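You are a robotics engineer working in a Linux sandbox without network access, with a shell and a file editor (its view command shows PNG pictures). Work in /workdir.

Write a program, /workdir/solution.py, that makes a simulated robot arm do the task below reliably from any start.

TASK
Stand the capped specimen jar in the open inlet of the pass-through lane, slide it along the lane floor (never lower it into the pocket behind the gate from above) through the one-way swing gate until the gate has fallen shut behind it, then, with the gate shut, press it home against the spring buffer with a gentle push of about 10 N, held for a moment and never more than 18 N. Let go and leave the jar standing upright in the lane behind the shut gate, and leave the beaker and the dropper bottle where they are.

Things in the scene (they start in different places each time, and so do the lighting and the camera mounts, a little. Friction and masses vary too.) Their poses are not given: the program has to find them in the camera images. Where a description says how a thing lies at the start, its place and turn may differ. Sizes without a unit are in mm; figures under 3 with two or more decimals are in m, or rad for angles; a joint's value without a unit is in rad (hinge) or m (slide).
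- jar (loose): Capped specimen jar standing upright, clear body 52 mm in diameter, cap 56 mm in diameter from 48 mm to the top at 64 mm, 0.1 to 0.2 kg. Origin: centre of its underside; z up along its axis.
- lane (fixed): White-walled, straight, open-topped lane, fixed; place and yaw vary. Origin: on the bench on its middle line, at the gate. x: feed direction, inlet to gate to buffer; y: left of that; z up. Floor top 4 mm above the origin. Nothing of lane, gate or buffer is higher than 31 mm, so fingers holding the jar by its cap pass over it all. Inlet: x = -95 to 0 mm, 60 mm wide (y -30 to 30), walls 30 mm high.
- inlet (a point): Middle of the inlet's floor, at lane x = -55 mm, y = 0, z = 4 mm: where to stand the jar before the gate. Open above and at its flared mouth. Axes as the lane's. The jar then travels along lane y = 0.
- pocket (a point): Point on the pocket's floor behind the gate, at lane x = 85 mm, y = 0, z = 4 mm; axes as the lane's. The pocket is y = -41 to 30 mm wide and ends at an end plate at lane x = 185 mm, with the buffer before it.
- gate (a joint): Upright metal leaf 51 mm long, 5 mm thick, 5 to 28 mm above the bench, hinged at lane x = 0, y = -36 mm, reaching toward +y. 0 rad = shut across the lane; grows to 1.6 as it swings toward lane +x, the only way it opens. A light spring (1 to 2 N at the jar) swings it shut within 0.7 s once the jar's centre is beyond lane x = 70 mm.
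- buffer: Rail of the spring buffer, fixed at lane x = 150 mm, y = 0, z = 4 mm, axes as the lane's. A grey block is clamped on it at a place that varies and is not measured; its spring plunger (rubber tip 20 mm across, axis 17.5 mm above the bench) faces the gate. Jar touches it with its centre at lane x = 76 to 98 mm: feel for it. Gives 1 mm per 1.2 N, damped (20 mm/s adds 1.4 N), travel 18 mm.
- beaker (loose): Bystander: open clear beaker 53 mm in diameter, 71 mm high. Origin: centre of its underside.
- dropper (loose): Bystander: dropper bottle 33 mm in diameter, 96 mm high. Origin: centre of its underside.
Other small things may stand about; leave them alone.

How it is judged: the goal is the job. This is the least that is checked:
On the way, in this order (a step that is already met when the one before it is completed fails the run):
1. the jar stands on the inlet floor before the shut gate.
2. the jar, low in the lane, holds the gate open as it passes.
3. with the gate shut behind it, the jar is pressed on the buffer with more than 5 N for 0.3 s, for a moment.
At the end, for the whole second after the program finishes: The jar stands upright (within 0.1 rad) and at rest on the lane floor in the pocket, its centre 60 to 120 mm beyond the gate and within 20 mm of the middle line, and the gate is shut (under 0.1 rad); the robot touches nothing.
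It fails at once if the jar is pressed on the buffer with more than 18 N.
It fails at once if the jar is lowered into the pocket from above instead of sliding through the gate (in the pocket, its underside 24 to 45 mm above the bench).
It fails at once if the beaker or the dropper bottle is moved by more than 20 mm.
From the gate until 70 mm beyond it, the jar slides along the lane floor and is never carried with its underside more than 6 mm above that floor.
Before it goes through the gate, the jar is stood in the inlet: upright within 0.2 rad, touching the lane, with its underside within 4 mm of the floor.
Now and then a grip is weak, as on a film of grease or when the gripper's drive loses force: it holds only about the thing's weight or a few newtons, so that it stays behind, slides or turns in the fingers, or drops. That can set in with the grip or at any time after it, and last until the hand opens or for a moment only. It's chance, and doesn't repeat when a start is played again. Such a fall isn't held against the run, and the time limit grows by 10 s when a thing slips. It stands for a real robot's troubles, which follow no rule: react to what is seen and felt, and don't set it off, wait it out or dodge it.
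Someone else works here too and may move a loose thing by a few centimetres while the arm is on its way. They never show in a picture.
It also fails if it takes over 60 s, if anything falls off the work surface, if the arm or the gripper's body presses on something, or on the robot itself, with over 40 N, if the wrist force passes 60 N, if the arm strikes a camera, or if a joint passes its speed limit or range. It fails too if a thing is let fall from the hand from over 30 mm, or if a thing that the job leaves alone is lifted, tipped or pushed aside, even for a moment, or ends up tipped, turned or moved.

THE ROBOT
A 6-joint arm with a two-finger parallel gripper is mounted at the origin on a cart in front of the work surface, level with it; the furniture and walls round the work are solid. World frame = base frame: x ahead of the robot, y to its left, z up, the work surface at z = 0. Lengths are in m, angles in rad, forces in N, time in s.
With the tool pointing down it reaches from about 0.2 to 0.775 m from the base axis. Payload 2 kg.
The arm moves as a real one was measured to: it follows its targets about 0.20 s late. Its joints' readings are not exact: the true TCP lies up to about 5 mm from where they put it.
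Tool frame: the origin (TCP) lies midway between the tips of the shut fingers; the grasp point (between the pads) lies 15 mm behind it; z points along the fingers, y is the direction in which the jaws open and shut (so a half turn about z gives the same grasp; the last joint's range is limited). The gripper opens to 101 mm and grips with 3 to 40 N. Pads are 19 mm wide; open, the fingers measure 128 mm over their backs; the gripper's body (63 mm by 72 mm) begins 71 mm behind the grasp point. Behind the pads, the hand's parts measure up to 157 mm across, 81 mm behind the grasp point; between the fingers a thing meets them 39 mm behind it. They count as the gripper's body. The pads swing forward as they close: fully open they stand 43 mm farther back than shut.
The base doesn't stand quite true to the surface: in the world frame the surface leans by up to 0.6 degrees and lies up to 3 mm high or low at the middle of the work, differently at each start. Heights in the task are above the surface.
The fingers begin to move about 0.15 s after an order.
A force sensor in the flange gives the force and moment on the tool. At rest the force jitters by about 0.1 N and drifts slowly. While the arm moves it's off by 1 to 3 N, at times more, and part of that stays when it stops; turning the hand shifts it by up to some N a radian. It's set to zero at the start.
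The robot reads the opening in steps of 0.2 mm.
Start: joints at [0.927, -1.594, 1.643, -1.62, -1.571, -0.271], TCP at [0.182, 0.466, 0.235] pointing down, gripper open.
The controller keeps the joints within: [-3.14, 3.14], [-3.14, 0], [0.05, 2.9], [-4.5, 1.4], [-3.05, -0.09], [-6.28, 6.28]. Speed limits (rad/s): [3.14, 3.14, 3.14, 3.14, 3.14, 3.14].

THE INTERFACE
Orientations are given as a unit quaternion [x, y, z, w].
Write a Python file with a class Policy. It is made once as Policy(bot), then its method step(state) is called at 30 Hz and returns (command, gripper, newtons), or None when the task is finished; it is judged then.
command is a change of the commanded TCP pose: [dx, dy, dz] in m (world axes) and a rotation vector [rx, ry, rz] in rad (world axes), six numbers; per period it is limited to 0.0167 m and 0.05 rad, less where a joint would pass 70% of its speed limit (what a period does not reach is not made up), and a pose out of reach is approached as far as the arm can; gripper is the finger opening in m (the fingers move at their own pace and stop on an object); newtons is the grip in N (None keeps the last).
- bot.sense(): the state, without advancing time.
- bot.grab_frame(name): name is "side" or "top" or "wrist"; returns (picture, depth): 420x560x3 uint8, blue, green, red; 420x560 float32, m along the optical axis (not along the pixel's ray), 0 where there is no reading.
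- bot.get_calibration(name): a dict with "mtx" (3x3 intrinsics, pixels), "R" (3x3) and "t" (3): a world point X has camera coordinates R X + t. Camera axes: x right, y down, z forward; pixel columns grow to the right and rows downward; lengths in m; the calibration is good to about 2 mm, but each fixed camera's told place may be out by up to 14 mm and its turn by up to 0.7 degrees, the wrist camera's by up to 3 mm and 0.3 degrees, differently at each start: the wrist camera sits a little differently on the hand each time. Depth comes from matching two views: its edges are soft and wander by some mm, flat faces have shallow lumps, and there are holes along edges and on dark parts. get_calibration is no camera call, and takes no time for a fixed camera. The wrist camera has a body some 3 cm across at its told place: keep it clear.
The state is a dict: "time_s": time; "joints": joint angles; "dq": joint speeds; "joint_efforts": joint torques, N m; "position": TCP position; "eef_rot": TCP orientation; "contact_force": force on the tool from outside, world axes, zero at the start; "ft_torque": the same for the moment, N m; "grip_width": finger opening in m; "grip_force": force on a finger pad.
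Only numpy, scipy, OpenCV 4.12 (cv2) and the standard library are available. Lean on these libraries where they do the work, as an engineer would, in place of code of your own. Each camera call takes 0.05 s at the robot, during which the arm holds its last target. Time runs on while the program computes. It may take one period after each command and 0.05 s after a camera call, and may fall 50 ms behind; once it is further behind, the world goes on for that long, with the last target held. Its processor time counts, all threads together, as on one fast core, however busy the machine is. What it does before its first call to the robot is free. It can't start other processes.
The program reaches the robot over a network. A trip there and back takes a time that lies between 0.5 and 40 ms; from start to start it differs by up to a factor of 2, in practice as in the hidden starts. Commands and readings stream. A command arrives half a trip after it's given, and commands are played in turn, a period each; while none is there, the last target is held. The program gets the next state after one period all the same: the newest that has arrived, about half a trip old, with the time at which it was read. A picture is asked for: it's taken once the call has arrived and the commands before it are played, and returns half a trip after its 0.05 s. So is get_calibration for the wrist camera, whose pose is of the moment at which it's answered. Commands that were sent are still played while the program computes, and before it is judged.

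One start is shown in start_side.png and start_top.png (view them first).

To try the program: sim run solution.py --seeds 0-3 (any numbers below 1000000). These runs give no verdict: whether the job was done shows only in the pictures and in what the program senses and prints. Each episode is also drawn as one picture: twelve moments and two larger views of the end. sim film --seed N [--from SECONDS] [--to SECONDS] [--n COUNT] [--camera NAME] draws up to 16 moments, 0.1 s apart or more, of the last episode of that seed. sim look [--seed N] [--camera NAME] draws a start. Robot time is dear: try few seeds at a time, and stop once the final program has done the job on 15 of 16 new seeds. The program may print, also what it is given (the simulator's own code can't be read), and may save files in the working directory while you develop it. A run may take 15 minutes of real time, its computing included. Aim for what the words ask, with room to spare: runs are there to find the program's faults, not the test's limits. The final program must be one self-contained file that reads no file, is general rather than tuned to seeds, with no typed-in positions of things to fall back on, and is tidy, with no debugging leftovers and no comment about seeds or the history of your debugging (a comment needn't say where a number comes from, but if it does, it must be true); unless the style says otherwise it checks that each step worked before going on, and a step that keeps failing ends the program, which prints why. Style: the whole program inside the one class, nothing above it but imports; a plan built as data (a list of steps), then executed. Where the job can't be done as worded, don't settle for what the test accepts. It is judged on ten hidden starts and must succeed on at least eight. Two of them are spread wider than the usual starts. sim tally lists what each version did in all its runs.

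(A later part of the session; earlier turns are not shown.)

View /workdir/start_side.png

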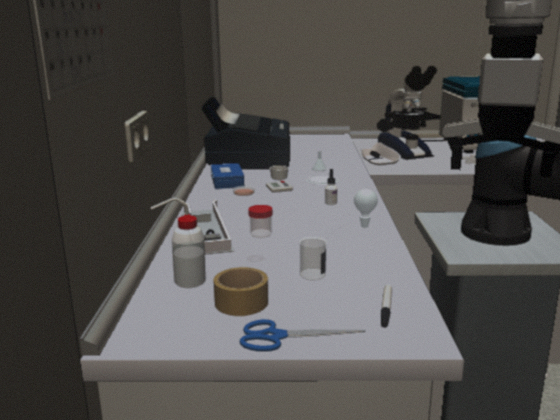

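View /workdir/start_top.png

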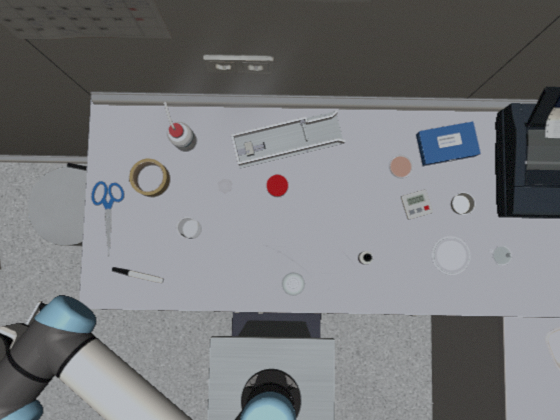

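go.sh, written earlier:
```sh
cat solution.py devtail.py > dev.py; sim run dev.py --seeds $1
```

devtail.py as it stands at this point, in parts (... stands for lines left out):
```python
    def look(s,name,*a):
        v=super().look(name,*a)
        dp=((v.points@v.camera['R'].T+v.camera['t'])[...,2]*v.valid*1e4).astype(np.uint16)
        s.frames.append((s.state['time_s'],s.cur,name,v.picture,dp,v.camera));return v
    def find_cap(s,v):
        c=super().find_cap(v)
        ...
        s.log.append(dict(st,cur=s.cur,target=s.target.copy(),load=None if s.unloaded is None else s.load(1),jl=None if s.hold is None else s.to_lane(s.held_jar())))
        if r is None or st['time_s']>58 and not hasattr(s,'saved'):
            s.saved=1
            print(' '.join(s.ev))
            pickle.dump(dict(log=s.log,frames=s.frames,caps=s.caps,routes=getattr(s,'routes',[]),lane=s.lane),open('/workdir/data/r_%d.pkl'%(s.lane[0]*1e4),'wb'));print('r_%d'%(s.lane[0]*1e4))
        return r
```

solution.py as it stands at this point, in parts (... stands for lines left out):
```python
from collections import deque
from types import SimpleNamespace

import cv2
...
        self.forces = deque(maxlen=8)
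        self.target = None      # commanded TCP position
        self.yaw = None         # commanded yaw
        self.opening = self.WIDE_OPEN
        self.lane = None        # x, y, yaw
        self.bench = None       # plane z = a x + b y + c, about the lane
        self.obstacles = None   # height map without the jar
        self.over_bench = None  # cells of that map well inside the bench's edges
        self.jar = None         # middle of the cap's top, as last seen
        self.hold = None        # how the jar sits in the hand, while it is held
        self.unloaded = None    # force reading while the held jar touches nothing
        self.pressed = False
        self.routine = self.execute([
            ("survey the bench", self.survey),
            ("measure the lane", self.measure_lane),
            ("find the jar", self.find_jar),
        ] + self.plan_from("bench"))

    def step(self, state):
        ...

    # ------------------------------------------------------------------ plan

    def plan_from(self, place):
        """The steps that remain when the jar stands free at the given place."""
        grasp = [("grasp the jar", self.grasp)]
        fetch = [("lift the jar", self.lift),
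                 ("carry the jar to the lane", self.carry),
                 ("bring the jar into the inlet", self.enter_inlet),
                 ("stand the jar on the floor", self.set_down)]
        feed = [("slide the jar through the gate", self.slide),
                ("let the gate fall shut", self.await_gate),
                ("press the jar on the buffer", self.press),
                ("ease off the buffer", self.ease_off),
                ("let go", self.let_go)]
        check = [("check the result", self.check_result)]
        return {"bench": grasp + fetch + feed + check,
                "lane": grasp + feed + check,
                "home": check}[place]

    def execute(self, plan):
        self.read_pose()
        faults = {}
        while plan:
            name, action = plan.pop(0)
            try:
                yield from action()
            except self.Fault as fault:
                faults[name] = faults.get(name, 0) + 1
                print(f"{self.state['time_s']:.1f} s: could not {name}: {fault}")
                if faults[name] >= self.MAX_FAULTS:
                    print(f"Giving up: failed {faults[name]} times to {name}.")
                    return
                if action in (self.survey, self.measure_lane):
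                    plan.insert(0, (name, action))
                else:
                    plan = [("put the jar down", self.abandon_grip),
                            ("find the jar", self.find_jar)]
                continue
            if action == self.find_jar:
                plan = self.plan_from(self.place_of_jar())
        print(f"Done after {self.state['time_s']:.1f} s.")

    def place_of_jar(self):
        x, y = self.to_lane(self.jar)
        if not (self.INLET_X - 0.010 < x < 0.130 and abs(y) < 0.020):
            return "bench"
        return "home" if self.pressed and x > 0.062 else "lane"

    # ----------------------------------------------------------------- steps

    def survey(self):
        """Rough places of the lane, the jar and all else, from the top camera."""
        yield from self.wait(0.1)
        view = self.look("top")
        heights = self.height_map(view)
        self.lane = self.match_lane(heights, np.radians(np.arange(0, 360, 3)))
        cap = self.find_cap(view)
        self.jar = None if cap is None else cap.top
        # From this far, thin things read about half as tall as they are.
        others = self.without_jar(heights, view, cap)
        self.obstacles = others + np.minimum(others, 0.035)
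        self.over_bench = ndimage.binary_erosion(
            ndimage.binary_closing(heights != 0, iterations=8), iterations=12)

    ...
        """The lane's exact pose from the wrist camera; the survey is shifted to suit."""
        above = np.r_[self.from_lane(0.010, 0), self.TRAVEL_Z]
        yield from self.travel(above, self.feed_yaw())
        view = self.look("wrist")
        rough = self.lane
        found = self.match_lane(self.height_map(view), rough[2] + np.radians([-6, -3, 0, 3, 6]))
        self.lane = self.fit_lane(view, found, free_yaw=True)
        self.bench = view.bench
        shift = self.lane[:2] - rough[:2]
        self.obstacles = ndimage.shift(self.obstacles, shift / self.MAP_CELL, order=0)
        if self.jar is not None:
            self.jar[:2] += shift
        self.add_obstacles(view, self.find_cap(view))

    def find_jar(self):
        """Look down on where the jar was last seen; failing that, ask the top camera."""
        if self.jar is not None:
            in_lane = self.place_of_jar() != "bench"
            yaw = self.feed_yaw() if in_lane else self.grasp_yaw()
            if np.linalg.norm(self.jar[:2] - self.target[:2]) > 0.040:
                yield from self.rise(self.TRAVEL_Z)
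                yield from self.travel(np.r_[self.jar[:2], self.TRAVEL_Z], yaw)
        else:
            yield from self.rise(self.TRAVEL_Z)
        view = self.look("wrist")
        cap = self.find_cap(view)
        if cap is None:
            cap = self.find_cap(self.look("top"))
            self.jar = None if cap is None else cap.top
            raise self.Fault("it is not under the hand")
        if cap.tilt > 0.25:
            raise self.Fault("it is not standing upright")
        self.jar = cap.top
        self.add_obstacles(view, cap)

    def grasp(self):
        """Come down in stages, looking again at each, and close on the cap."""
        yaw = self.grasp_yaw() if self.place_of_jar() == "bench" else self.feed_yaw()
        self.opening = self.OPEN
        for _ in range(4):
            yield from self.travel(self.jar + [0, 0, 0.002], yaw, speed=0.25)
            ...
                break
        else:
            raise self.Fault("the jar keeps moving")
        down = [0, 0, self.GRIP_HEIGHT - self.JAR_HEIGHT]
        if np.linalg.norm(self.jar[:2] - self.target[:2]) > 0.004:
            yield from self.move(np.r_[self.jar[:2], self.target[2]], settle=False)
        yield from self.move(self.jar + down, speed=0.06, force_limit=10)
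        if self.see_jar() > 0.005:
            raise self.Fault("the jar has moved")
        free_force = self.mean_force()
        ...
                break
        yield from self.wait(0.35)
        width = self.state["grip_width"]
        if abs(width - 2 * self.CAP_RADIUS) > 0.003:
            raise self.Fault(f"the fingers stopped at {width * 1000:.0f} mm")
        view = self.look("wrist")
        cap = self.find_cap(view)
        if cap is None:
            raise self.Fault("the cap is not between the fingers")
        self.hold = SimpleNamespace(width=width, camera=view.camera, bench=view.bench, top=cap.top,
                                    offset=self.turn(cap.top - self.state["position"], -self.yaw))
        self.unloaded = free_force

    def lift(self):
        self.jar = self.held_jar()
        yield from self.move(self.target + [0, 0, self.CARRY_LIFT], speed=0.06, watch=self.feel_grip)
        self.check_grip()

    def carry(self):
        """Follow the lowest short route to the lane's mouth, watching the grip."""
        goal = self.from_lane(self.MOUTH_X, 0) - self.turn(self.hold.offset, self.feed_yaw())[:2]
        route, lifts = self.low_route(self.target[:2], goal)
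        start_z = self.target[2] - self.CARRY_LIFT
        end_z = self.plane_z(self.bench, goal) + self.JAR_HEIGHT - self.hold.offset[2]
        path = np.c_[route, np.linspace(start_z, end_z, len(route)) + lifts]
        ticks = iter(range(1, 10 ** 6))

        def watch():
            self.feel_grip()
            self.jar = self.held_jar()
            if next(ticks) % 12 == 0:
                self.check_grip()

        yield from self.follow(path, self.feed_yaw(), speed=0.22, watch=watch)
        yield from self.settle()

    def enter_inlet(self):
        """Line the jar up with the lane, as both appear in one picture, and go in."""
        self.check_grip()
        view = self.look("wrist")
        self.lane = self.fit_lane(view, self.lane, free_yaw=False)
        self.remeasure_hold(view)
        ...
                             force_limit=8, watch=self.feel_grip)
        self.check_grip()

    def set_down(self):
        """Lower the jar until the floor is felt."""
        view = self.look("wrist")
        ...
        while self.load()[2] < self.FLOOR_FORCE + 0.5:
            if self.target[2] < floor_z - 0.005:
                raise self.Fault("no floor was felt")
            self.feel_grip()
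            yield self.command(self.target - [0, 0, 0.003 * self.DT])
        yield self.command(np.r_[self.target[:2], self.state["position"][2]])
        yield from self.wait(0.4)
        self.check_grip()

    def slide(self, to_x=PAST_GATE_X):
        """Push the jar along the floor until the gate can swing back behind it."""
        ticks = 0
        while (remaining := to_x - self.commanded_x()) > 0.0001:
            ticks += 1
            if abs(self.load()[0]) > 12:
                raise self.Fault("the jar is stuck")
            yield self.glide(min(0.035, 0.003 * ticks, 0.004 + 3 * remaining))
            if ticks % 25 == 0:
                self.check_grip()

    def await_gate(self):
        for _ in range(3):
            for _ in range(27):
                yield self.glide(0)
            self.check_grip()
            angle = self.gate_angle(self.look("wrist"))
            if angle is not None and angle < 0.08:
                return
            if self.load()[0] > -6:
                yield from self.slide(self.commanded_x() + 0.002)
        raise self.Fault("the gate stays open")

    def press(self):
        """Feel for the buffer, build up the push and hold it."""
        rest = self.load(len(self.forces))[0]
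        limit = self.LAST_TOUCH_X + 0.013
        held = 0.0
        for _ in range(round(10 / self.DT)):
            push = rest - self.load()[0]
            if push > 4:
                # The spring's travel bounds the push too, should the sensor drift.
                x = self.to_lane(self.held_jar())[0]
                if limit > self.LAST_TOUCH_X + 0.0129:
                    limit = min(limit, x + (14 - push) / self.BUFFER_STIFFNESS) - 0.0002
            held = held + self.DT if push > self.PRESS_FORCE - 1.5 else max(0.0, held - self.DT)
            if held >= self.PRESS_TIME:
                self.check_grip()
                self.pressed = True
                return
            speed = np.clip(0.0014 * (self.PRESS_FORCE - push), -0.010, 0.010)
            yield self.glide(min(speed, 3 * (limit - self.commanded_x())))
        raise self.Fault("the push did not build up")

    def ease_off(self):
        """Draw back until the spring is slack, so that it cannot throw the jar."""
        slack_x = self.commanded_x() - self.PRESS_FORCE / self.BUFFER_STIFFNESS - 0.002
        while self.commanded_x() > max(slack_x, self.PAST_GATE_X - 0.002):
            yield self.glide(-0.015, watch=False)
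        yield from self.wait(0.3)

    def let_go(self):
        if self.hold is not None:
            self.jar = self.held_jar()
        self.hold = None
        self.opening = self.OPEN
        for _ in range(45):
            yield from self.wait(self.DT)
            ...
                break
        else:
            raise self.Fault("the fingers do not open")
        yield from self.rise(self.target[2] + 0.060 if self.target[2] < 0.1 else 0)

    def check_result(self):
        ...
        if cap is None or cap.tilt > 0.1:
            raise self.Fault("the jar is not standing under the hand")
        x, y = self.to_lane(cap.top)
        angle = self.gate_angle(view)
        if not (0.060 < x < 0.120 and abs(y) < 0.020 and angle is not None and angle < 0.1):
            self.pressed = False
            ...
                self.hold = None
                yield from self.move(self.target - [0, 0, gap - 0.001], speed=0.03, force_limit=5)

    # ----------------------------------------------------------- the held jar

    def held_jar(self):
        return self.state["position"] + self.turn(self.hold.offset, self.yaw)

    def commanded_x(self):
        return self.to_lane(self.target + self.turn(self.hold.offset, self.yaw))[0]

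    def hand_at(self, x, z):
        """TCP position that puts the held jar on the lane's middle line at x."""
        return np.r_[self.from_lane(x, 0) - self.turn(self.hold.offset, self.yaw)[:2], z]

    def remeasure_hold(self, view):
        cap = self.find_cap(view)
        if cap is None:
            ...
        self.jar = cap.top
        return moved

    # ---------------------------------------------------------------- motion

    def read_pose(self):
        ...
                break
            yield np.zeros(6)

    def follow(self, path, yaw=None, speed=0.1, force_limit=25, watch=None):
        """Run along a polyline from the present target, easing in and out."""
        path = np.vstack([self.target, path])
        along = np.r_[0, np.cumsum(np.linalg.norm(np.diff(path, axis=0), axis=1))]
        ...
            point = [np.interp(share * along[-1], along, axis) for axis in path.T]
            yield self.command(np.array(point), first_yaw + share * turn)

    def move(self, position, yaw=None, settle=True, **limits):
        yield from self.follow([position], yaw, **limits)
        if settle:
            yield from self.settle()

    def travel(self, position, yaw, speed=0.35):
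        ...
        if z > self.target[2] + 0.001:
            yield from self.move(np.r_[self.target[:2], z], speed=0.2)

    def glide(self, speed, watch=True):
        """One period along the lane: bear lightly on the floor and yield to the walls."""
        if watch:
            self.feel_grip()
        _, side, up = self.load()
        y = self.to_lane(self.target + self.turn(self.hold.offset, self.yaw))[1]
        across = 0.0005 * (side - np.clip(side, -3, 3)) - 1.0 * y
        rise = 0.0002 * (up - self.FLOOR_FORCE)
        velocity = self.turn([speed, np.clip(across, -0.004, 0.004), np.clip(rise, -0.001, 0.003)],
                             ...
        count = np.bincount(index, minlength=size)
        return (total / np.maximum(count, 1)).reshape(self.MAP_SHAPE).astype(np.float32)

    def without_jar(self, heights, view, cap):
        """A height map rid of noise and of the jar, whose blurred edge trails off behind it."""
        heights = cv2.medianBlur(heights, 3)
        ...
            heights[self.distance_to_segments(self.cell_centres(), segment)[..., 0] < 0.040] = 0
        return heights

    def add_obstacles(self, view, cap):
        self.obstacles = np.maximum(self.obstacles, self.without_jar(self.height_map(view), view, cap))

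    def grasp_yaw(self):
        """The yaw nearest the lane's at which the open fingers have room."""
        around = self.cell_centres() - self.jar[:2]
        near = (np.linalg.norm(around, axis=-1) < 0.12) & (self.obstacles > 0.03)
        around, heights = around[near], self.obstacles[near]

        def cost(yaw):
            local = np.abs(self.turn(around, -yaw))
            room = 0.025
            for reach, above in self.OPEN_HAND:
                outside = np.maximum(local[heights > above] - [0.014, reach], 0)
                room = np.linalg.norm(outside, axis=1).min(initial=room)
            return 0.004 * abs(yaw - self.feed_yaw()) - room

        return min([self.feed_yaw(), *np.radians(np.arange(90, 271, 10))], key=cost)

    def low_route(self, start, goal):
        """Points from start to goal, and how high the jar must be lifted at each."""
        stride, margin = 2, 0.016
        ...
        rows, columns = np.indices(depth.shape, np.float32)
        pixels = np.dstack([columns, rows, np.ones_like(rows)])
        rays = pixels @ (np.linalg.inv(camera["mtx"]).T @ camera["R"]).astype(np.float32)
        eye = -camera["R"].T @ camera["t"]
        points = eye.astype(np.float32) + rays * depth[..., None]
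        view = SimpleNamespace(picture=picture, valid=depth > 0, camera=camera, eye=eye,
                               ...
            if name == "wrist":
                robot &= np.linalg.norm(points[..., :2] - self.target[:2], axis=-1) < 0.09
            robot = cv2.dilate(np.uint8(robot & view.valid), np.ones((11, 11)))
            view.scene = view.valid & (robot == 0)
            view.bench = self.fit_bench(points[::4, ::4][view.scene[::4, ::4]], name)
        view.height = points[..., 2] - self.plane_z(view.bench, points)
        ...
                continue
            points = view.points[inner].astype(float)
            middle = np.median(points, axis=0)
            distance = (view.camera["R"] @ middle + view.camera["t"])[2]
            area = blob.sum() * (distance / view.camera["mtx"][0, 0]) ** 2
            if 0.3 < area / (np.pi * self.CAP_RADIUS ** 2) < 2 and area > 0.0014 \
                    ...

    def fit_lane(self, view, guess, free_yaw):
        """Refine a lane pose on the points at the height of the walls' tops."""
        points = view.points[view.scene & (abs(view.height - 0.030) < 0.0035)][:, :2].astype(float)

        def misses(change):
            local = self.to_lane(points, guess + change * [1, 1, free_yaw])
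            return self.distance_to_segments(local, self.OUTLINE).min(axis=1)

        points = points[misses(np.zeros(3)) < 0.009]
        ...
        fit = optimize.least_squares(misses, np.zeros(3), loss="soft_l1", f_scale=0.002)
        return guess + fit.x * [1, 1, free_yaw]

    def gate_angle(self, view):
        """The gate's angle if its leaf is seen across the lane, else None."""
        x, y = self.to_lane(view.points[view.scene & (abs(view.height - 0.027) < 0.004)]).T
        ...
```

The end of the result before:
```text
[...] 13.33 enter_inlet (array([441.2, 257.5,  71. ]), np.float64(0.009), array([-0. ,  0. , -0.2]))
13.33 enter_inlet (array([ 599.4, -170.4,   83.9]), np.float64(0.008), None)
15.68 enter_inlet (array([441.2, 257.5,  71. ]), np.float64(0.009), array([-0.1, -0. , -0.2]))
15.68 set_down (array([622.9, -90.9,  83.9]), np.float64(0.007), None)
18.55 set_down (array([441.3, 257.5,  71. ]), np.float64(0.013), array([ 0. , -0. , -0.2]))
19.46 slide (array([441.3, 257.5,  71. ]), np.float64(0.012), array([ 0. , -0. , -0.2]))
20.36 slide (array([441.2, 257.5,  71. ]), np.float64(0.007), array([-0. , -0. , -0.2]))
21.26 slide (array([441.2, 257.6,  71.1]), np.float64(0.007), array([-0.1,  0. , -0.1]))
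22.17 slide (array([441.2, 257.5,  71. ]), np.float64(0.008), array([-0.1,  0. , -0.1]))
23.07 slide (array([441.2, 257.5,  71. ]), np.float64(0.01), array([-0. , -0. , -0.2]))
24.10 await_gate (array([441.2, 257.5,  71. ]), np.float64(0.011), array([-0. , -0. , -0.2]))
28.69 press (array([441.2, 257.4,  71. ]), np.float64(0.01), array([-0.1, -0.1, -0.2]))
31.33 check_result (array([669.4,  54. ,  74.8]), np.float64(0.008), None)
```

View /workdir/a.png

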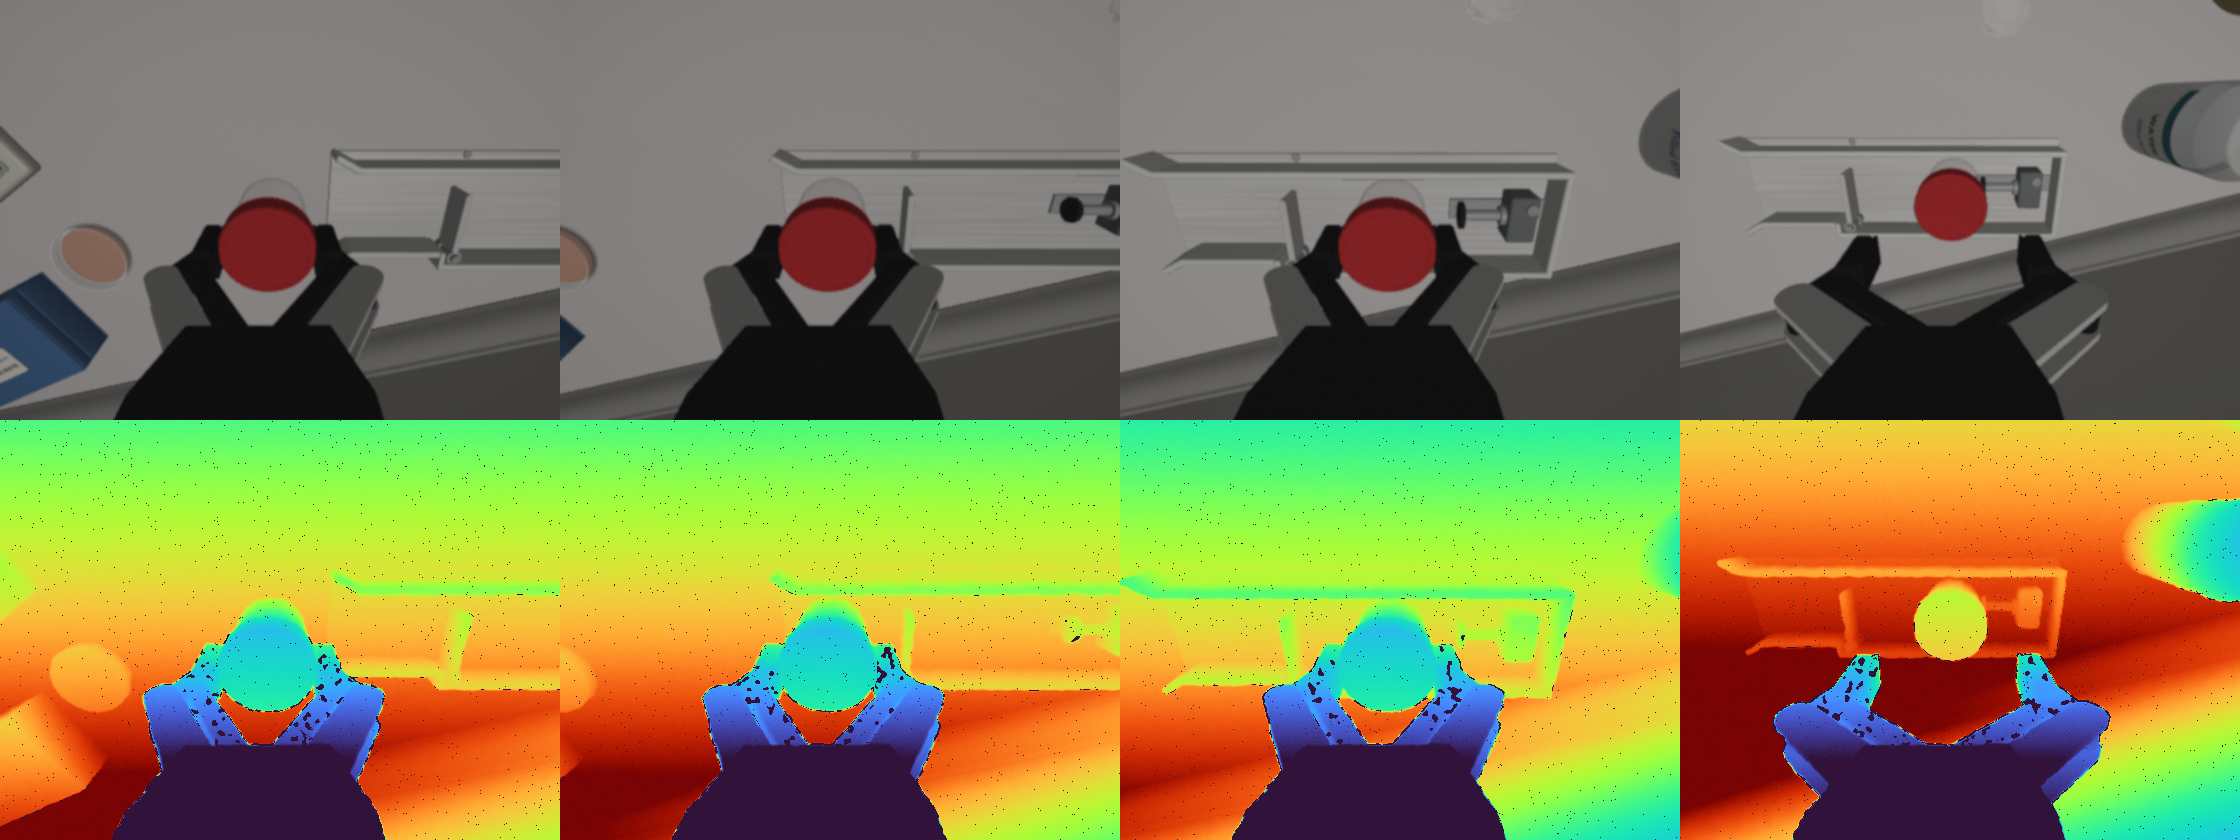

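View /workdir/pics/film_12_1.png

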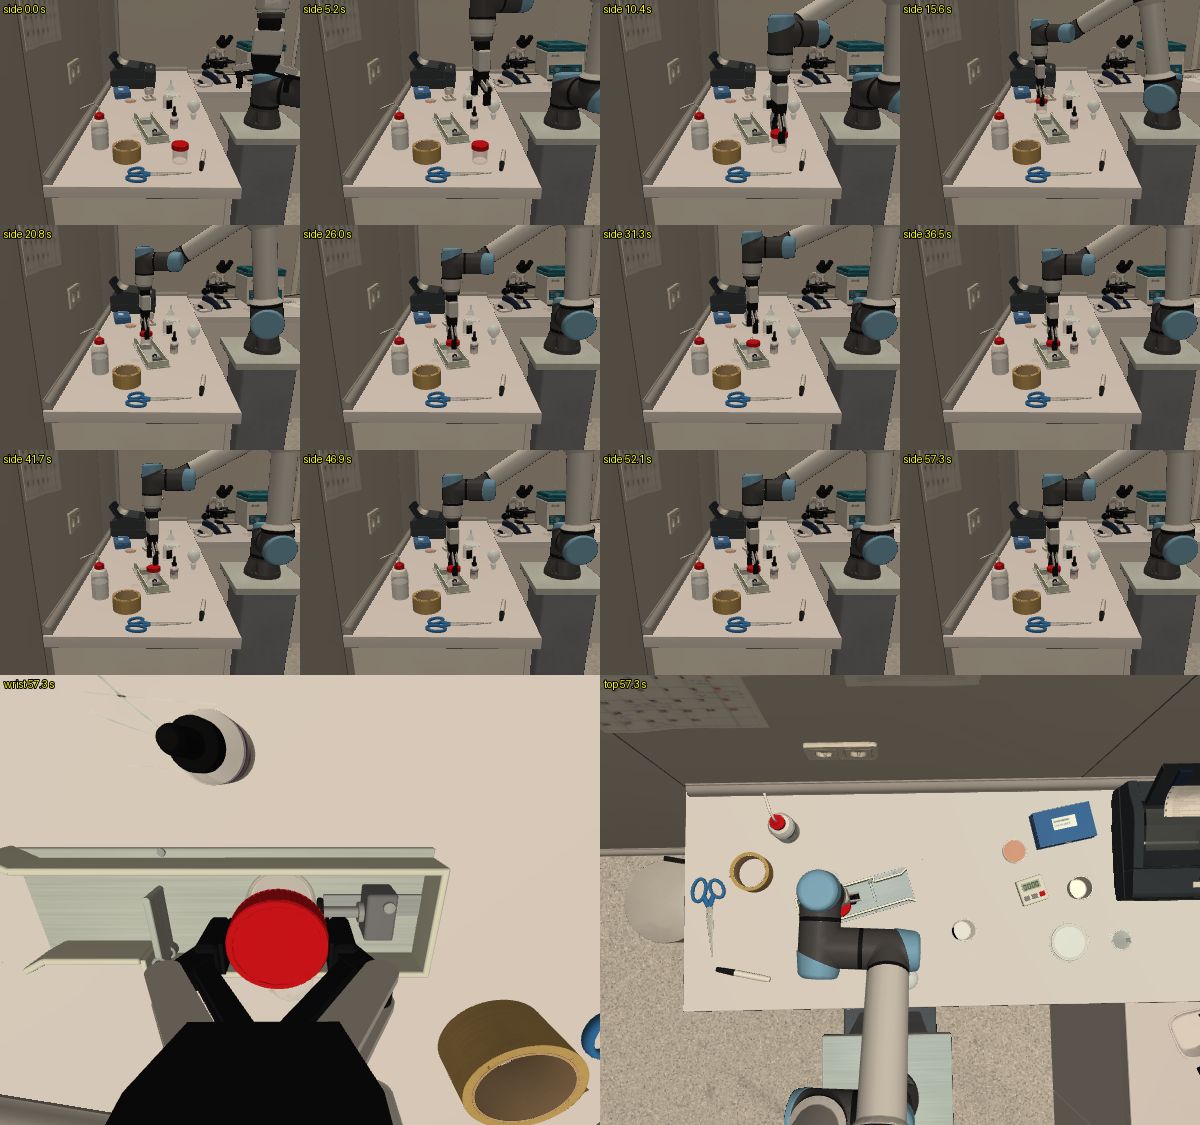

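```bash
cd /workdir; rm data/r_*; python3 - <<'E'
s=open('solution.py').read()
def rep(a,b):
    global s
    assert s.count(a)==1,(s.count(a),a)
    s=s.replace(a,b)
def sect(a,b,new):
    global s
    i=s.index(a);j=s.index(b,i);s=s[:i]+new+s[j:]

sect("    def plan_from","    # ----------------------------------------------------------------- steps",'''    def plan_from(self, place):
        """The steps that remain when the jar stands free at the given place."""
        grasp = [("grasp the jar", self.grasp)]
        lift = [("lift the jar", self.lift)]
        carry = [("carry the jar to the lane", self.carry)]
        stand = [("bring the jar into the inlet", self.enter_inlet),
                 ("stand the jar on the floor", self.set_down)]
        feed = [("slide the jar through the gate", self.slide),
                ("let the gate fall shut", self.await_gate),
                ("press the jar on the buffer", self.press),
                ("ease off the buffer", self.ease_off),
                ("let go", self.let_go)]
        check = [("confirm the result", self.check_result)]
        return {"bench": grasp + lift + carry + stand + feed + check,
                "mouth": grasp + lift + stand + feed + check,
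                "lane": grasp + feed + check,
                "home": check}[place]

    def execute(self, plan):
        self.read_pose()
        self.start_pose = self.target, self.yaw
        faults = Counter()
        while plan:
            name, action = plan.pop(0)
            try:
                yield from action()
            except self.Fault as fault:
                faults[name] += 1
                print(f"{self.state['time_s']:.1f} s: could not {name}: {fault}")
                if faults[name] >= self.MAX_FAULTS:
                    print(f"Giving up after {faults[name]} failures to {name}.")
                    with suppress(self.Fault):
                        yield from self.abandon_grip()
                    return
                if action in (self.survey, self.measure_lane):
                    plan.insert(0, (name, action))
                else:
                    plan = [("put the jar down", self.abandon_grip), ("find the jar", self.find_jar)]
            else:
                if action == self.find_jar:
                    plan = self.plan_from(self.place_of_jar())
        print(f"Done after {self.state['time_s']:.1f} s.")

    def place_of_jar(self):
        x, y = self.to_lane(self.jar)
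        if not (self.MOUTH_X - 0.015 < x < 0.130 and abs(y) < 0.020):
            return "bench"
        if x < self.INLET_X - 0.010:
            return "mouth"
        return "home" if self.pressed and x > 0.062 else "lane"

''')
rep("from collections import deque\n","from collections import Counter, deque\nfrom contextlib import suppress\n")
rep('''        ] + self.plan_from("bench"))''','''        ])''')
rep('''        self.opening = self.WIDE_OPEN
''','''        self.start_pose = None
        self.opening = self.WIDE_OPEN
        self.top_error = np.zeros(3)    # what the top camera's told place is out by
''')
rep('''        self.unloaded = None ''','''        self.route = None       # the path being carried along, and where it is clear below
        self.unloaded = None ''')
sect('''        # From this far''','''        self.over_bench = nd''','''        self.obstacles = np.zeros_like(heights)
        self.add_obstacles(view, cap)
''')
rep('''        self.obstacles = ndimage.shift(self.obstacles, shift / self.MAP_CELL, order=0)
''','''        self.top_error[:2] += shift
        self.obstacles = ndimage.shift(self.obstacles, shift / self.MAP_CELL, order=0)
''')
sect("    def find_jar","        down = [0, 0,",'''    def find_jar(self):
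        """Look down on where the jar was last seen; failing that, ask the top camera."""
        if self.jar is None:
            self.jar = getattr(self.find_cap(self.look("top")), "top", None)
        if self.jar is None:
            yield from self.rise(self.TRAVEL_Z)
            self.jar = getattr(self.find_cap(self.look("wrist")), "top", None)
        if self.jar is None:
            yield from self.travel(*self.start_pose)
            raise self.Fault("no camera sees it")
        if np.linalg.norm(self.jar[:2] - self.target[:2]) > 0.040:
            yield from self.rise(self.TRAVEL_Z)
            yield from self.travel(np.r_[self.jar[:2], self.TRAVEL_Z], self.grasp_yaw())
        self.see_jar()

    def grasp(self):
        """Come down in stages, looking again at each, and close on the cap."""
        self.opening = self.OPEN
        for _ in range(4):
            yield from self.travel(self.jar + [0, 0, 0.002], self.grasp_yaw(), speed=0.25)
            if self.see_jar() < 0.012:
                break
        else:
            raise self.Fault("the jar keeps moving")
''')
rep('''        if self.see_jar() > 0.005:''','''        if self.see_jar(map_scene=False) > 0.005:''')
rep('''        if abs(width - 2 * self.CAP_RADIUS) > 0.003:''','''        if not -0.006 < width - 2 * self.CAP_RADIUS < 0.003:''')
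sect("    def lift(self)","    def set_down",'''    def lift(self):
        yield from self.move(self.target + [0, 0, self.CARRY_LIFT], speed=0.06, watch=self.feel_grip)
        self.check_grip()

    def carry(self):
        """Follow the lowest short route to the lane's mouth, watching the grip."""
        self.add_obstacles(self.look("top"), SimpleNamespace(top=self.held_jar()))
        goal = self.from_lane(self.MOUTH_X, 0) - self.turn(self.hold.offset, self.feed_yaw())[:2]
        route, lifts = self.low_route(self.target[:2], goal)
        start_z = self.target[2] - self.CARRY_LIFT
        end_z = self.plane_z(self.bench, goal) + self.JAR_HEIGHT - self.hold.offset[2]
        path = np.c_[route, np.linspace(start_z, end_z, len(route)) + lifts]
        self.route = SimpleNamespace(path=path, clear=lifts < self.CARRY_LIFT + 0.002)
        yield from self.move(path, self.feed_yaw(), speed=0.22, watch=self.watch_grip)

    def enter_inlet(self):
        """Line the jar up with the lane and go in through the mouth."""
        self.check_grip()
        self.sight_lane()
        line_up = self.hand_at(self.commanded()[0], self.target[2])
        yield from self.move(line_up, settle=False, force_limit=8)
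        self.route = None
        yield from self.move(self.hand_at(self.INLET_X, self.target[2]), speed=0.08,
                             force_limit=8, watch=self.watch_grip)
        self.check_grip()

''')
rep('''        view = self.look("wrist")
        self.lane = self.fit_lane(view, self.lane, free_yaw=False)
        self.remeasure_hold(view)
        jar = self''','''        view = self.sight_lane()
        jar = self''')
sect("    def slide(","    def let_go",'''    def slide(self, to_x=PAST_GATE_X):
        """Push the jar along the floor until the gate can swing back behind it."""
        speed = 0.0
        while (remaining := to_x - self.commanded()[0]) > 0.0001:
            if abs(self.load()[0]) > 12:
                raise self.Fault("the jar is stuck")
            self.watch_grip(every=0.8)
            speed = min(0.035, speed + 0.003, 0.004 + 3 * remaining)
            yield self.glide(speed)

    def await_gate(self):
        for _ in range(3):
            for _ in range(round(0.9 / self.DT)):
                self.feel_grip()
                yield self.glide(0)
            self.check_grip()
            if self.gate_is_shut(self.look("wrist")):
                return
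            if self.load()[0] > -3:
                yield from self.slide(self.commanded()[0] + 0.002)
        raise self.Fault("it stays open")

    def press(self):
        """Feel for the buffer, build up the push and hold it."""
        rest = self.load(samples=8)[0]
        light_x = self.commanded()[0]
        held = 0.0
        for _ in range(round(8 / self.DT)):
            self.feel_grip()
            push = rest - self.load()[0]
            held = held + self.DT if push > self.PRESS_FORCE - 1 else max(0.0, held - self.DT)
            if held >= self.PRESS_TIME:
                self.check_grip()
                self.pressed = True
                return
            # Should the sensor drift, the travel since a light touch bounds the push too.
            if push < 4:
                light_x = min(self.to_lane(self.held_jar())[0], self.LAST_TOUCH_X + 0.005)
            room = light_x + 10 / self.BUFFER_STIFFNESS - self.commanded()[0]
            yield self.glide(np.clip(min(0.0018 * (self.PRESS_FORCE - push), 4 * room), -0.01, 0.01))
        raise self.Fault("the push did not build up")

    def ease_off(self):
        """Draw back until the spring is slack, so that it cannot throw the jar."""
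        slack_x = self.commanded()[0] - self.PRESS_FORCE / self.BUFFER_STIFFNESS - 0.003
        while self.commanded()[0] > max(slack_x, self.PAST_GATE_X - 0.002):
            yield self.glide(-0.015)
        yield from self.wait(0.3)

''')
rep('''        self.hold = None
        self.opening = self.OPEN
''','''        self.hold = self.route = None
        self.opening = self.OPEN
''')
rep('''        yield from self.rise(self.target[2] + 0.060 if self.target[2] < 0.1 else 0)''','''        yield from self.rise(self.plane_z(self.bench, self.target) + 0.095)''')
sect("        angle = self.gate_angle(view)","    # ----------------------------------------------------------- the held",'''        if not (0.060 < x < 0.120 and abs(y) < 0.020 and self.gate_is_shut(view)):
            self.pressed = False
            raise self.Fault("the jar is not in the pocket behind a shut gate")

    def abandon_grip(self):
        """After a fault: stand a jar that is still between the fingers, and let go."""
        if self.hold is not None:
            yield from self.wait(0.2)
            with suppress(self.Fault):
                if self.state["grip_width"] > 0.048:
                    yield from self.stand_jar()
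        if self.bench is not None:
            yield from self.let_go()

    def stand_jar(self):
        """Take any push off the jar and lower it where nothing lies below."""
        self.jar = self.held_jar()
        in_lane = self.place_of_jar() == "lane"
        while in_lane and self.load()[0] < -3 and self.commanded()[0] > self.to_lane(self.jar)[0] - 0.012:
            yield self.glide(-0.015)
        if self.route is not None and self.route.clear.any():
            path, clear = self.route.path, np.flatnonzero(self.route.clear)
            here = np.linalg.norm(path - self.target, axis=1).argmin()
            there = clear[abs(clear - here).argmin()]
            if there != here:
                yield from self.move(path[np.linspace(here, there, abs(there - here) + 1).astype(int)])
        view = self.look("wrist")
        cap = self.find_cap(view)
        if cap is not None:
            ground = self.plane_z(view.bench, cap.top) + self.FLOOR * self.on_lane(cap.top, 0.02)
            gap = cap.top[2] - self.JAR_HEIGHT - ground - self.CAP_RADIUS * np.sin(cap.tilt)
            if gap > 0.002:
                yield from self.move(self.target - [0, 0, gap - 0.001], speed=0.03, force_limit=5)

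''')
sect("    def commanded_x","    def hand_at",'''    def commanded(self):
        """Lane x and y to which the held jar is being sent."""
        return self.to_lane(self.target + self.turn(self.hold.offset, self.yaw))

''')
sect("    def remeasure_hold","    # ---------------------------------------------------------------- motion",'''    def sight_lane(self):
        """Measure jar and lane in one picture, in which the camera's errors cancel."""
        view = self.look("wrist")
        cap = self.find_cap(view)
        if cap is None:
            raise self.Fault("the jar is gone from the hand")
        self.hold.offset = self.turn(cap.top - self.state["position"], -self.yaw)
        self.lane = self.fit_lane(view, self.lane, free_yaw=False)
        return view

    def feel_grip(self):
        width, force = self.state["grip_width"], self.state["grip_force"]
        if abs(width - self.hold.width) > 0.002:
            raise self.Fault(f"the grip changed to {width * 1000:.0f} mm and {force:.0f} N")

    def check_grip(self):
        """Compare the cap's place in the wrist picture with that at the grasp."""
        self.feel_grip()
        self.hold.checked = self.state["time_s"]
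        cap = self.find_cap(self.look("wrist", self.hold.camera, self.hold.bench))
        if cap is None:
            raise self.Fault("the jar is gone from the hand")
        slip = np.linalg.norm(cap.top - self.hold.top)
        if slip > 0.004 or cap.tilt > 0.09:
            raise self.Fault(f"the jar slipped {slip * 1000:.0f} mm and leans {cap.tilt:.2f} rad")

    def watch_grip(self, every=0.45):
        self.feel_grip()
        if self.state["time_s"] - self.hold.checked > every:
            self.check_grip()

    def see_jar(self, map_scene=True):
        """Update the place of the free jar; returns how far it is from the last one."""
        view = self.look("wrist")
        cap = self.find_cap(view)
        if cap is None:
            self.jar = None
            raise self.Fault("the jar is not under the hand")
        if cap.tilt > 0.25:
            raise self.Fault("the jar is not standing upright")
        if map_scene:
            self.add_obstacles(view, cap)
        moved = np.linalg.norm(cap.top[:2] - self.jar[:2])
        self.jar = cap.top
        return moved

''')
rep('''        self.hold = SimpleNamespace(width=width, camera=view.camera, bench=view.bench, top=cap.top,
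                                    offset=self.turn(cap.top - self.state["position"], -self.yaw))''','''        self.hold = SimpleNamespace(width=width, camera=view.camera, bench=view.bench, top=cap.top,
                                    offset=self.turn(cap.top - self.state["position"], -self.yaw),
                                    checked=self.state["time_s"])''')
rep('''    def follow(self, path, yaw=None, speed=0.1, force_limit=25, watch=None):
        """Run along a polyline from the present target, easing in and out."""''','''    def move(self, path, yaw=None, speed=0.1, force_limit=25, watch=None, settle=True):
        """Go to a point, or along a polyline, easing in and out; stop on an unexpected force."""''')
rep('''
    def move(self, position, yaw=None, settle=True, **limits):
        yield from self.follow([position], yaw, **limits)
''','')
rep("def glide(self, speed, watch=True):","def glide(self, speed):")
rep('''        if watch:
            self.feel_grip()
        _, side, up = self.load()
        y = self.to_lane(self.target + self.turn(self.hold.offset, self.yaw))[1]
        across = 0.0005 * (side - np.clip(side, -3, 3)) - 1.0 * y
''','''        _, side, up = self.load()
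        across = 0.0005 * (side - np.clip(side, -3, 3)) - self.commanded()[1]
''')
sect("    def without_jar","    def grasp_yaw",'''    def add_obstacles(self, view, cap):
        """Enter all that a picture shows, but for the jar, in the obstacle map."""
        heights = cv2.medianBlur(self.height_map(view), 3)
        heights[heights < 0.008] = 0
        if cap is not None:
            # The jar's blurred edge trails off behind it, as seen from the camera.
            trail = (cap.top - view.eye)[:2] * cap.top[2] / (view.eye[2] - cap.top[2])
            segment = np.array([[cap.top[:2], cap.top[:2] + trail]])
            heights[self.distance_to_segments(self.cell_centres(), segment)[..., 0] < 0.040] = 0
        if view.name == "top":
            # From this far, thin things read about half as tall as they are.
            heights += np.minimum(heights, 0.035)
        self.obstacles = np.maximum(self.obstacles, heights)

''')
rep('''        around = self.cell_centres() - self.jar[:2]
''','''        if self.place_of_jar() != "bench":
            return self.feed_yaw()
        around = self.cell_centres() - self.jar[:2]
''')
sect('''        eye = -camera["R"]''','''            view.scene =''','''        eye = -camera["R"].T @ camera["t"] + (self.top_error if name == "top" else 0)
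        points = eye.astype(np.float32) + rays * depth[..., None]
        view = SimpleNamespace(name=name, picture=picture, depth=depth, valid=depth > 0,
                               camera=camera, eye=eye, rays=rays, points=points, bench=bench)
        if bench is None:
            tcp = self.state["position"]
            hand = (points[..., 2] > tcp[2]) & (np.linalg.norm(points[..., :2] - tcp[:2], axis=-1) < 0.09)
            robot = hand | (points[..., 2] > 0.19)
            robot = cv2.dilate(np.uint8(robot & view.valid), np.ones((11, 11)))
''')
rep('''(view.camera["R"] @ middle + view.camera["t"])[2]''','''np.median(view.depth[inner])''')
rep('''            if 0.3 < area / (np.pi * self.CAP_RADIUS ** 2) < 2 and area > 0.0014 \\
                    and 0.02 < np.median(view.height[inner]) < (0.10 if self.hold is None else 0.25):
''','''            highest = 0.10 if self.hold is None else 0.25
            if 0.55 < area / (np.pi * self.CAP_RADIUS ** 2) < 2 and np.median(view.height[inner]) < highest:
''')
rep('''[:, :2].astype(float)

        def misses(change):''','''[:, :2].astype(float)
        outline = self.OUTLINE.copy()
        outline[-1, :, 0] += self.gate_face(view, guess)

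        def misses(change):''')
rep("self.distance_to_segments(local, self.OUTLINE)","self.distance_to_segments(local, outline)")
i=s.index("    def gate_angle")
s=s[:i]+'''    def gate_face(self, view, lane):
        """Lane x at which the shut leaf appears: the camera sees the face on its own side."""
        return np.clip(0.04 * self.to_lane(view.eye, lane)[0], -0.002, 0.002)

    def gate_is_shut(self, view):
        """Whether the free end of the leaf is seen straight across the lane."""
        x, y = self.to_lane(view.points[view.scene & (abs(view.height - 0.027) < 0.004)]).T
        x -= self.gate_face(view, self.lane)
        leaf = (abs(x) < 0.012) & (abs(y - 0.004) < 0.010)
        return leaf.sum() > 20 and np.median(np.arctan2(x[leaf], y[leaf] - self.HINGE_Y)) < 0.09
'''
open('solution.py','w').write(s)

s=open('devtail.py').read()
rep("name,v.picture,dp,v.camera))","name,cv2.imencode('.jpg',v.picture)[1],dp[::2,::2].copy(),v.camera))")
sect("    def gate_angle","    def low_route",'''    def gate_is_shut(s,view):
        r=super().gate_is_shut(view)
        x, y = s.to_lane(view.points[view.scene & (abs(view.height - 0.027) < 0.004)]).T
        x -= s.gate_face(view, s.lane);leaf = (abs(x) < 0.012) & (abs(y - 0.004) < 0.010)
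        s.ev.append('gate=%d,%.3f'%(leaf.sum(),np.median(np.arctan2(x[leaf], y[leaf] - s.HINGE_Y))));return r
''')
rep("            print(' '.join(s.ev))","""            print(' '.join(s.ev))
            pr=[l for l in s.log if l['cur']=='press'];sl=[l for l in s.log if l['cur']=='slide' and l['load'] is not None]
            if pr and sl:print('press end x %.1f load %s; slide fz %.1f..%.1f fy %.1f fx %.1f; final'%(pr[-1]['jl'][0]*1e3,np.mean([l['load'] for l in pr[-10:]],0).round(1),min(l['load'][2] for l in sl),max(l['load'][2] for l in sl),max(abs(l['load'][1]) for l in sl),max(abs(l['load'][0]) for l in sl)),None if s.caps[-1][2] is None else (s.to_lane(s.caps[-1][2][0])*1e3).round(1))""")
open('devtail.py','w').write(s)
E
python3 -m pyflakes solution.py 2>&1 | head; sh go.sh 1-6
```

```text
solution.py:590:9: local variable 'cell' is assigned to but never used
seed 1: ran (34.28 s, 0.42 s of it while the program computed)
  peaks (forces smoothed over 0.04 s; joint_speed as a share of its limit): {'wrist_N': 10.49, 'joint_speed': 0.54}
  printed:
    Done after 32.8 s.
    survey@0.0 measure_lane@0.1 lane[496.3  22.5 105.4] find_jar@3.3 grasp@5.3 lift@8.9 carry@9.9 maxlift=60 enter_inlet@15.0 lane[496.2  22.1 105.4] set_down@17.7 lane[496.1  22.9 105.4] slide@20.8 await_gate@25.5 gate=252,-0.006 press@26.4 ease_off@30.1 let_go@31.2 check_result@32.7 gate=140,-0.019
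    press end x 94.2 load [-10.4   0.3   2.2]; slide fz 0.7..3.6 fy 2.4 fx 2.7; final [83.4 -0.4]
    r_4960
seed 2: ran (37.59 s, 0.64 s of it while the program computed)
  peaks (forces smoothed over 0.04 s; joint_speed as a share of its limit): {'wrist_N': 10.18, 'joint_speed': 0.52}; upsets: ['jar was moved 19 mm at 4.1 s']
  printed:
    9.3 s: could not lift the jar: the jar slipped 13 mm and leans 0.02 rad
    Done after 36.1 s.
    survey@0.0 measure_lane@0.1 lane[606.8 -70.6  75.8] find_jar@3.2 grasp@4.8 lift@8.4 abandon_grip@9.3 let_go@9.6 find_jar@11.1 grasp@11.1 lift@14.4 carry@15.3 maxlift=76 enter_inlet@18.3 lane[606.8 -71.7  75.8] set_down@21.0 lane[606.4 -71.4  75.8] slide@23.8 await_gate@28.6 gate=254,-0.036 press@29.5 ease_off@33.4 let_go@34.5 check_result@36.0 gate=151,-0.036
    press end x 99.6 load [-10.1   0.9   2.3]; slide fz -0.1..3.1 fy 3.1 fx 3.2; final [90.4 -2.6]
    r_6063
seed 3: ran (32.14 s, 0.53 s of it while the program computed)
  peaks (forces smoothed over 0.04 s; joint_speed as a share of its limit): {'wrist_N': 9.78, 'joint_speed': 0.53}; upsets: ['jar was moved 25 mm at 1.7 s']
  printed:
    Done after 30.7 s.
    survey@0.0 measure_lane@0.1 lane[ 666.2 -146.8   92.7] find_jar@3.5 grasp@5.4 lift@8.9 carry@9.9 maxlift=44 enter_inlet@13.7 lane[ 666.1 -147.    92.7] set_down@16.3 lane[ 665.9 -147.1   92.7] slide@19.5 await_gate@24.2 gate=250,-0.022 press@25.1 ease_off@27.9 let_go@29.1 check_result@30.6 gate=136,-0.033
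    press end x 88.6 load [-10.7   0.1   1.7]; slide fz 0.9..3.9 fy 2.5 fx 3.3; final [78.7 -2.6]
    r_6659
seed 4: ran (31.37 s, 0.58 s of it while the program computed)
  peaks (forces smoothed over 0.04 s; joint_speed as a share of its limit): {'wrist_N': 10.25, 'joint_speed': 0.53}
  printed:
    Done after 29.9 s.
    survey@0.0 measure_lane@0.1 lane[607.2 -48.3  75.7] find_jar@3.2 grasp@5.1 lift@8.7 carry@9.7 maxlift=31 enter_inlet@11.8 lane[606.6 -48.8  75.7] set_down@14.5 lane[606.9 -48.1  75.7] slide@17.4 await_gate@22.1 gate=243,-0.028 press@23.0 ease_off@27.1 let_go@28.3 check_result@29.8 gate=140,-0.035
    press end x 100.2 load [-10.2   0.6   2.2]; slide fz -0.0..3.7 fy 2.5 fx 3.2; final [89.9 -0.3]
    r_6069
seed 5: ran (28.61 s, 0.52 s of it while the program computed)
  peaks (forces smoothed over 0.04 s; joint_speed as a share of its limit): {'wrist_N': 10.49, 'joint_speed': 0.58}
  printed:
    Done after 27.1 s.
    survey@0.0 measure_lane@0.1 lane[528.3 -60.1  82.5] find_jar@3.0 grasp@4.7 lift@8.1 carry@9.1 maxlift=14 enter_inlet@10.4 lane[528.6 -60.7  82.5] set_down@13.0 lane[528.2 -60.4  82.5] slide@16.0 await_gate@20.7 gate=235,-0.008 press@21.6 ease_off@24.4 let_go@25.6 check_result@27.1 gate=143,-0.007
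    press end x 88.2 load [-11.2   0.5   2.1]; slide fz -0.1..4.0 fy 3.0 fx 3.9; final [78.2 -3.6]
    r_5282
seed 6: ran (31.47 s, 0.57 s of it while the program computed)
  peaks (forces smoothed over 0.04 s; joint_speed as a share of its limit): {'wrist_N': 10.29, 'joint_speed': 0.62}
  printed:
    Done after 30.0 s.
    survey@0.0 measure_lane@0.1 lane[502.2 -79.2  85.6] find_jar@3.1 grasp@4.9 lift@8.5 carry@9.4 maxlift=14 enter_inlet@11.1 lane[501.9 -79.4  85.6] set_down@13.8 lane[501.8 -79.3  85.6] slide@16.7 await_gate@21.5 gate=247,-0.022 press@22.4 ease_off@27.2 let_go@28.4 check_result@29.9 gate=151,-0.020
    press end x 108.9 load [-10.3   0.4   2.3]; slide fz 0.5..4.2 fy 2.4 fx 3.2; final [98.5 -2.9]
    r_5017
seed 1 drawn, picture: /workdir/pics/film_18_1.png
seed 2 drawn, picture: /workdir/pics/film_18_2.png
seed 3 drawn, picture: /workdir/pics/film_18_3.png
seed 4 drawn, picture: /workdir/pics/film_18_4.png
seed 5 drawn, picture: /workdir/pics/film_18_5.png
seed 6 drawn, picture: /workdir/pics/film_18_6.png
6 run
```

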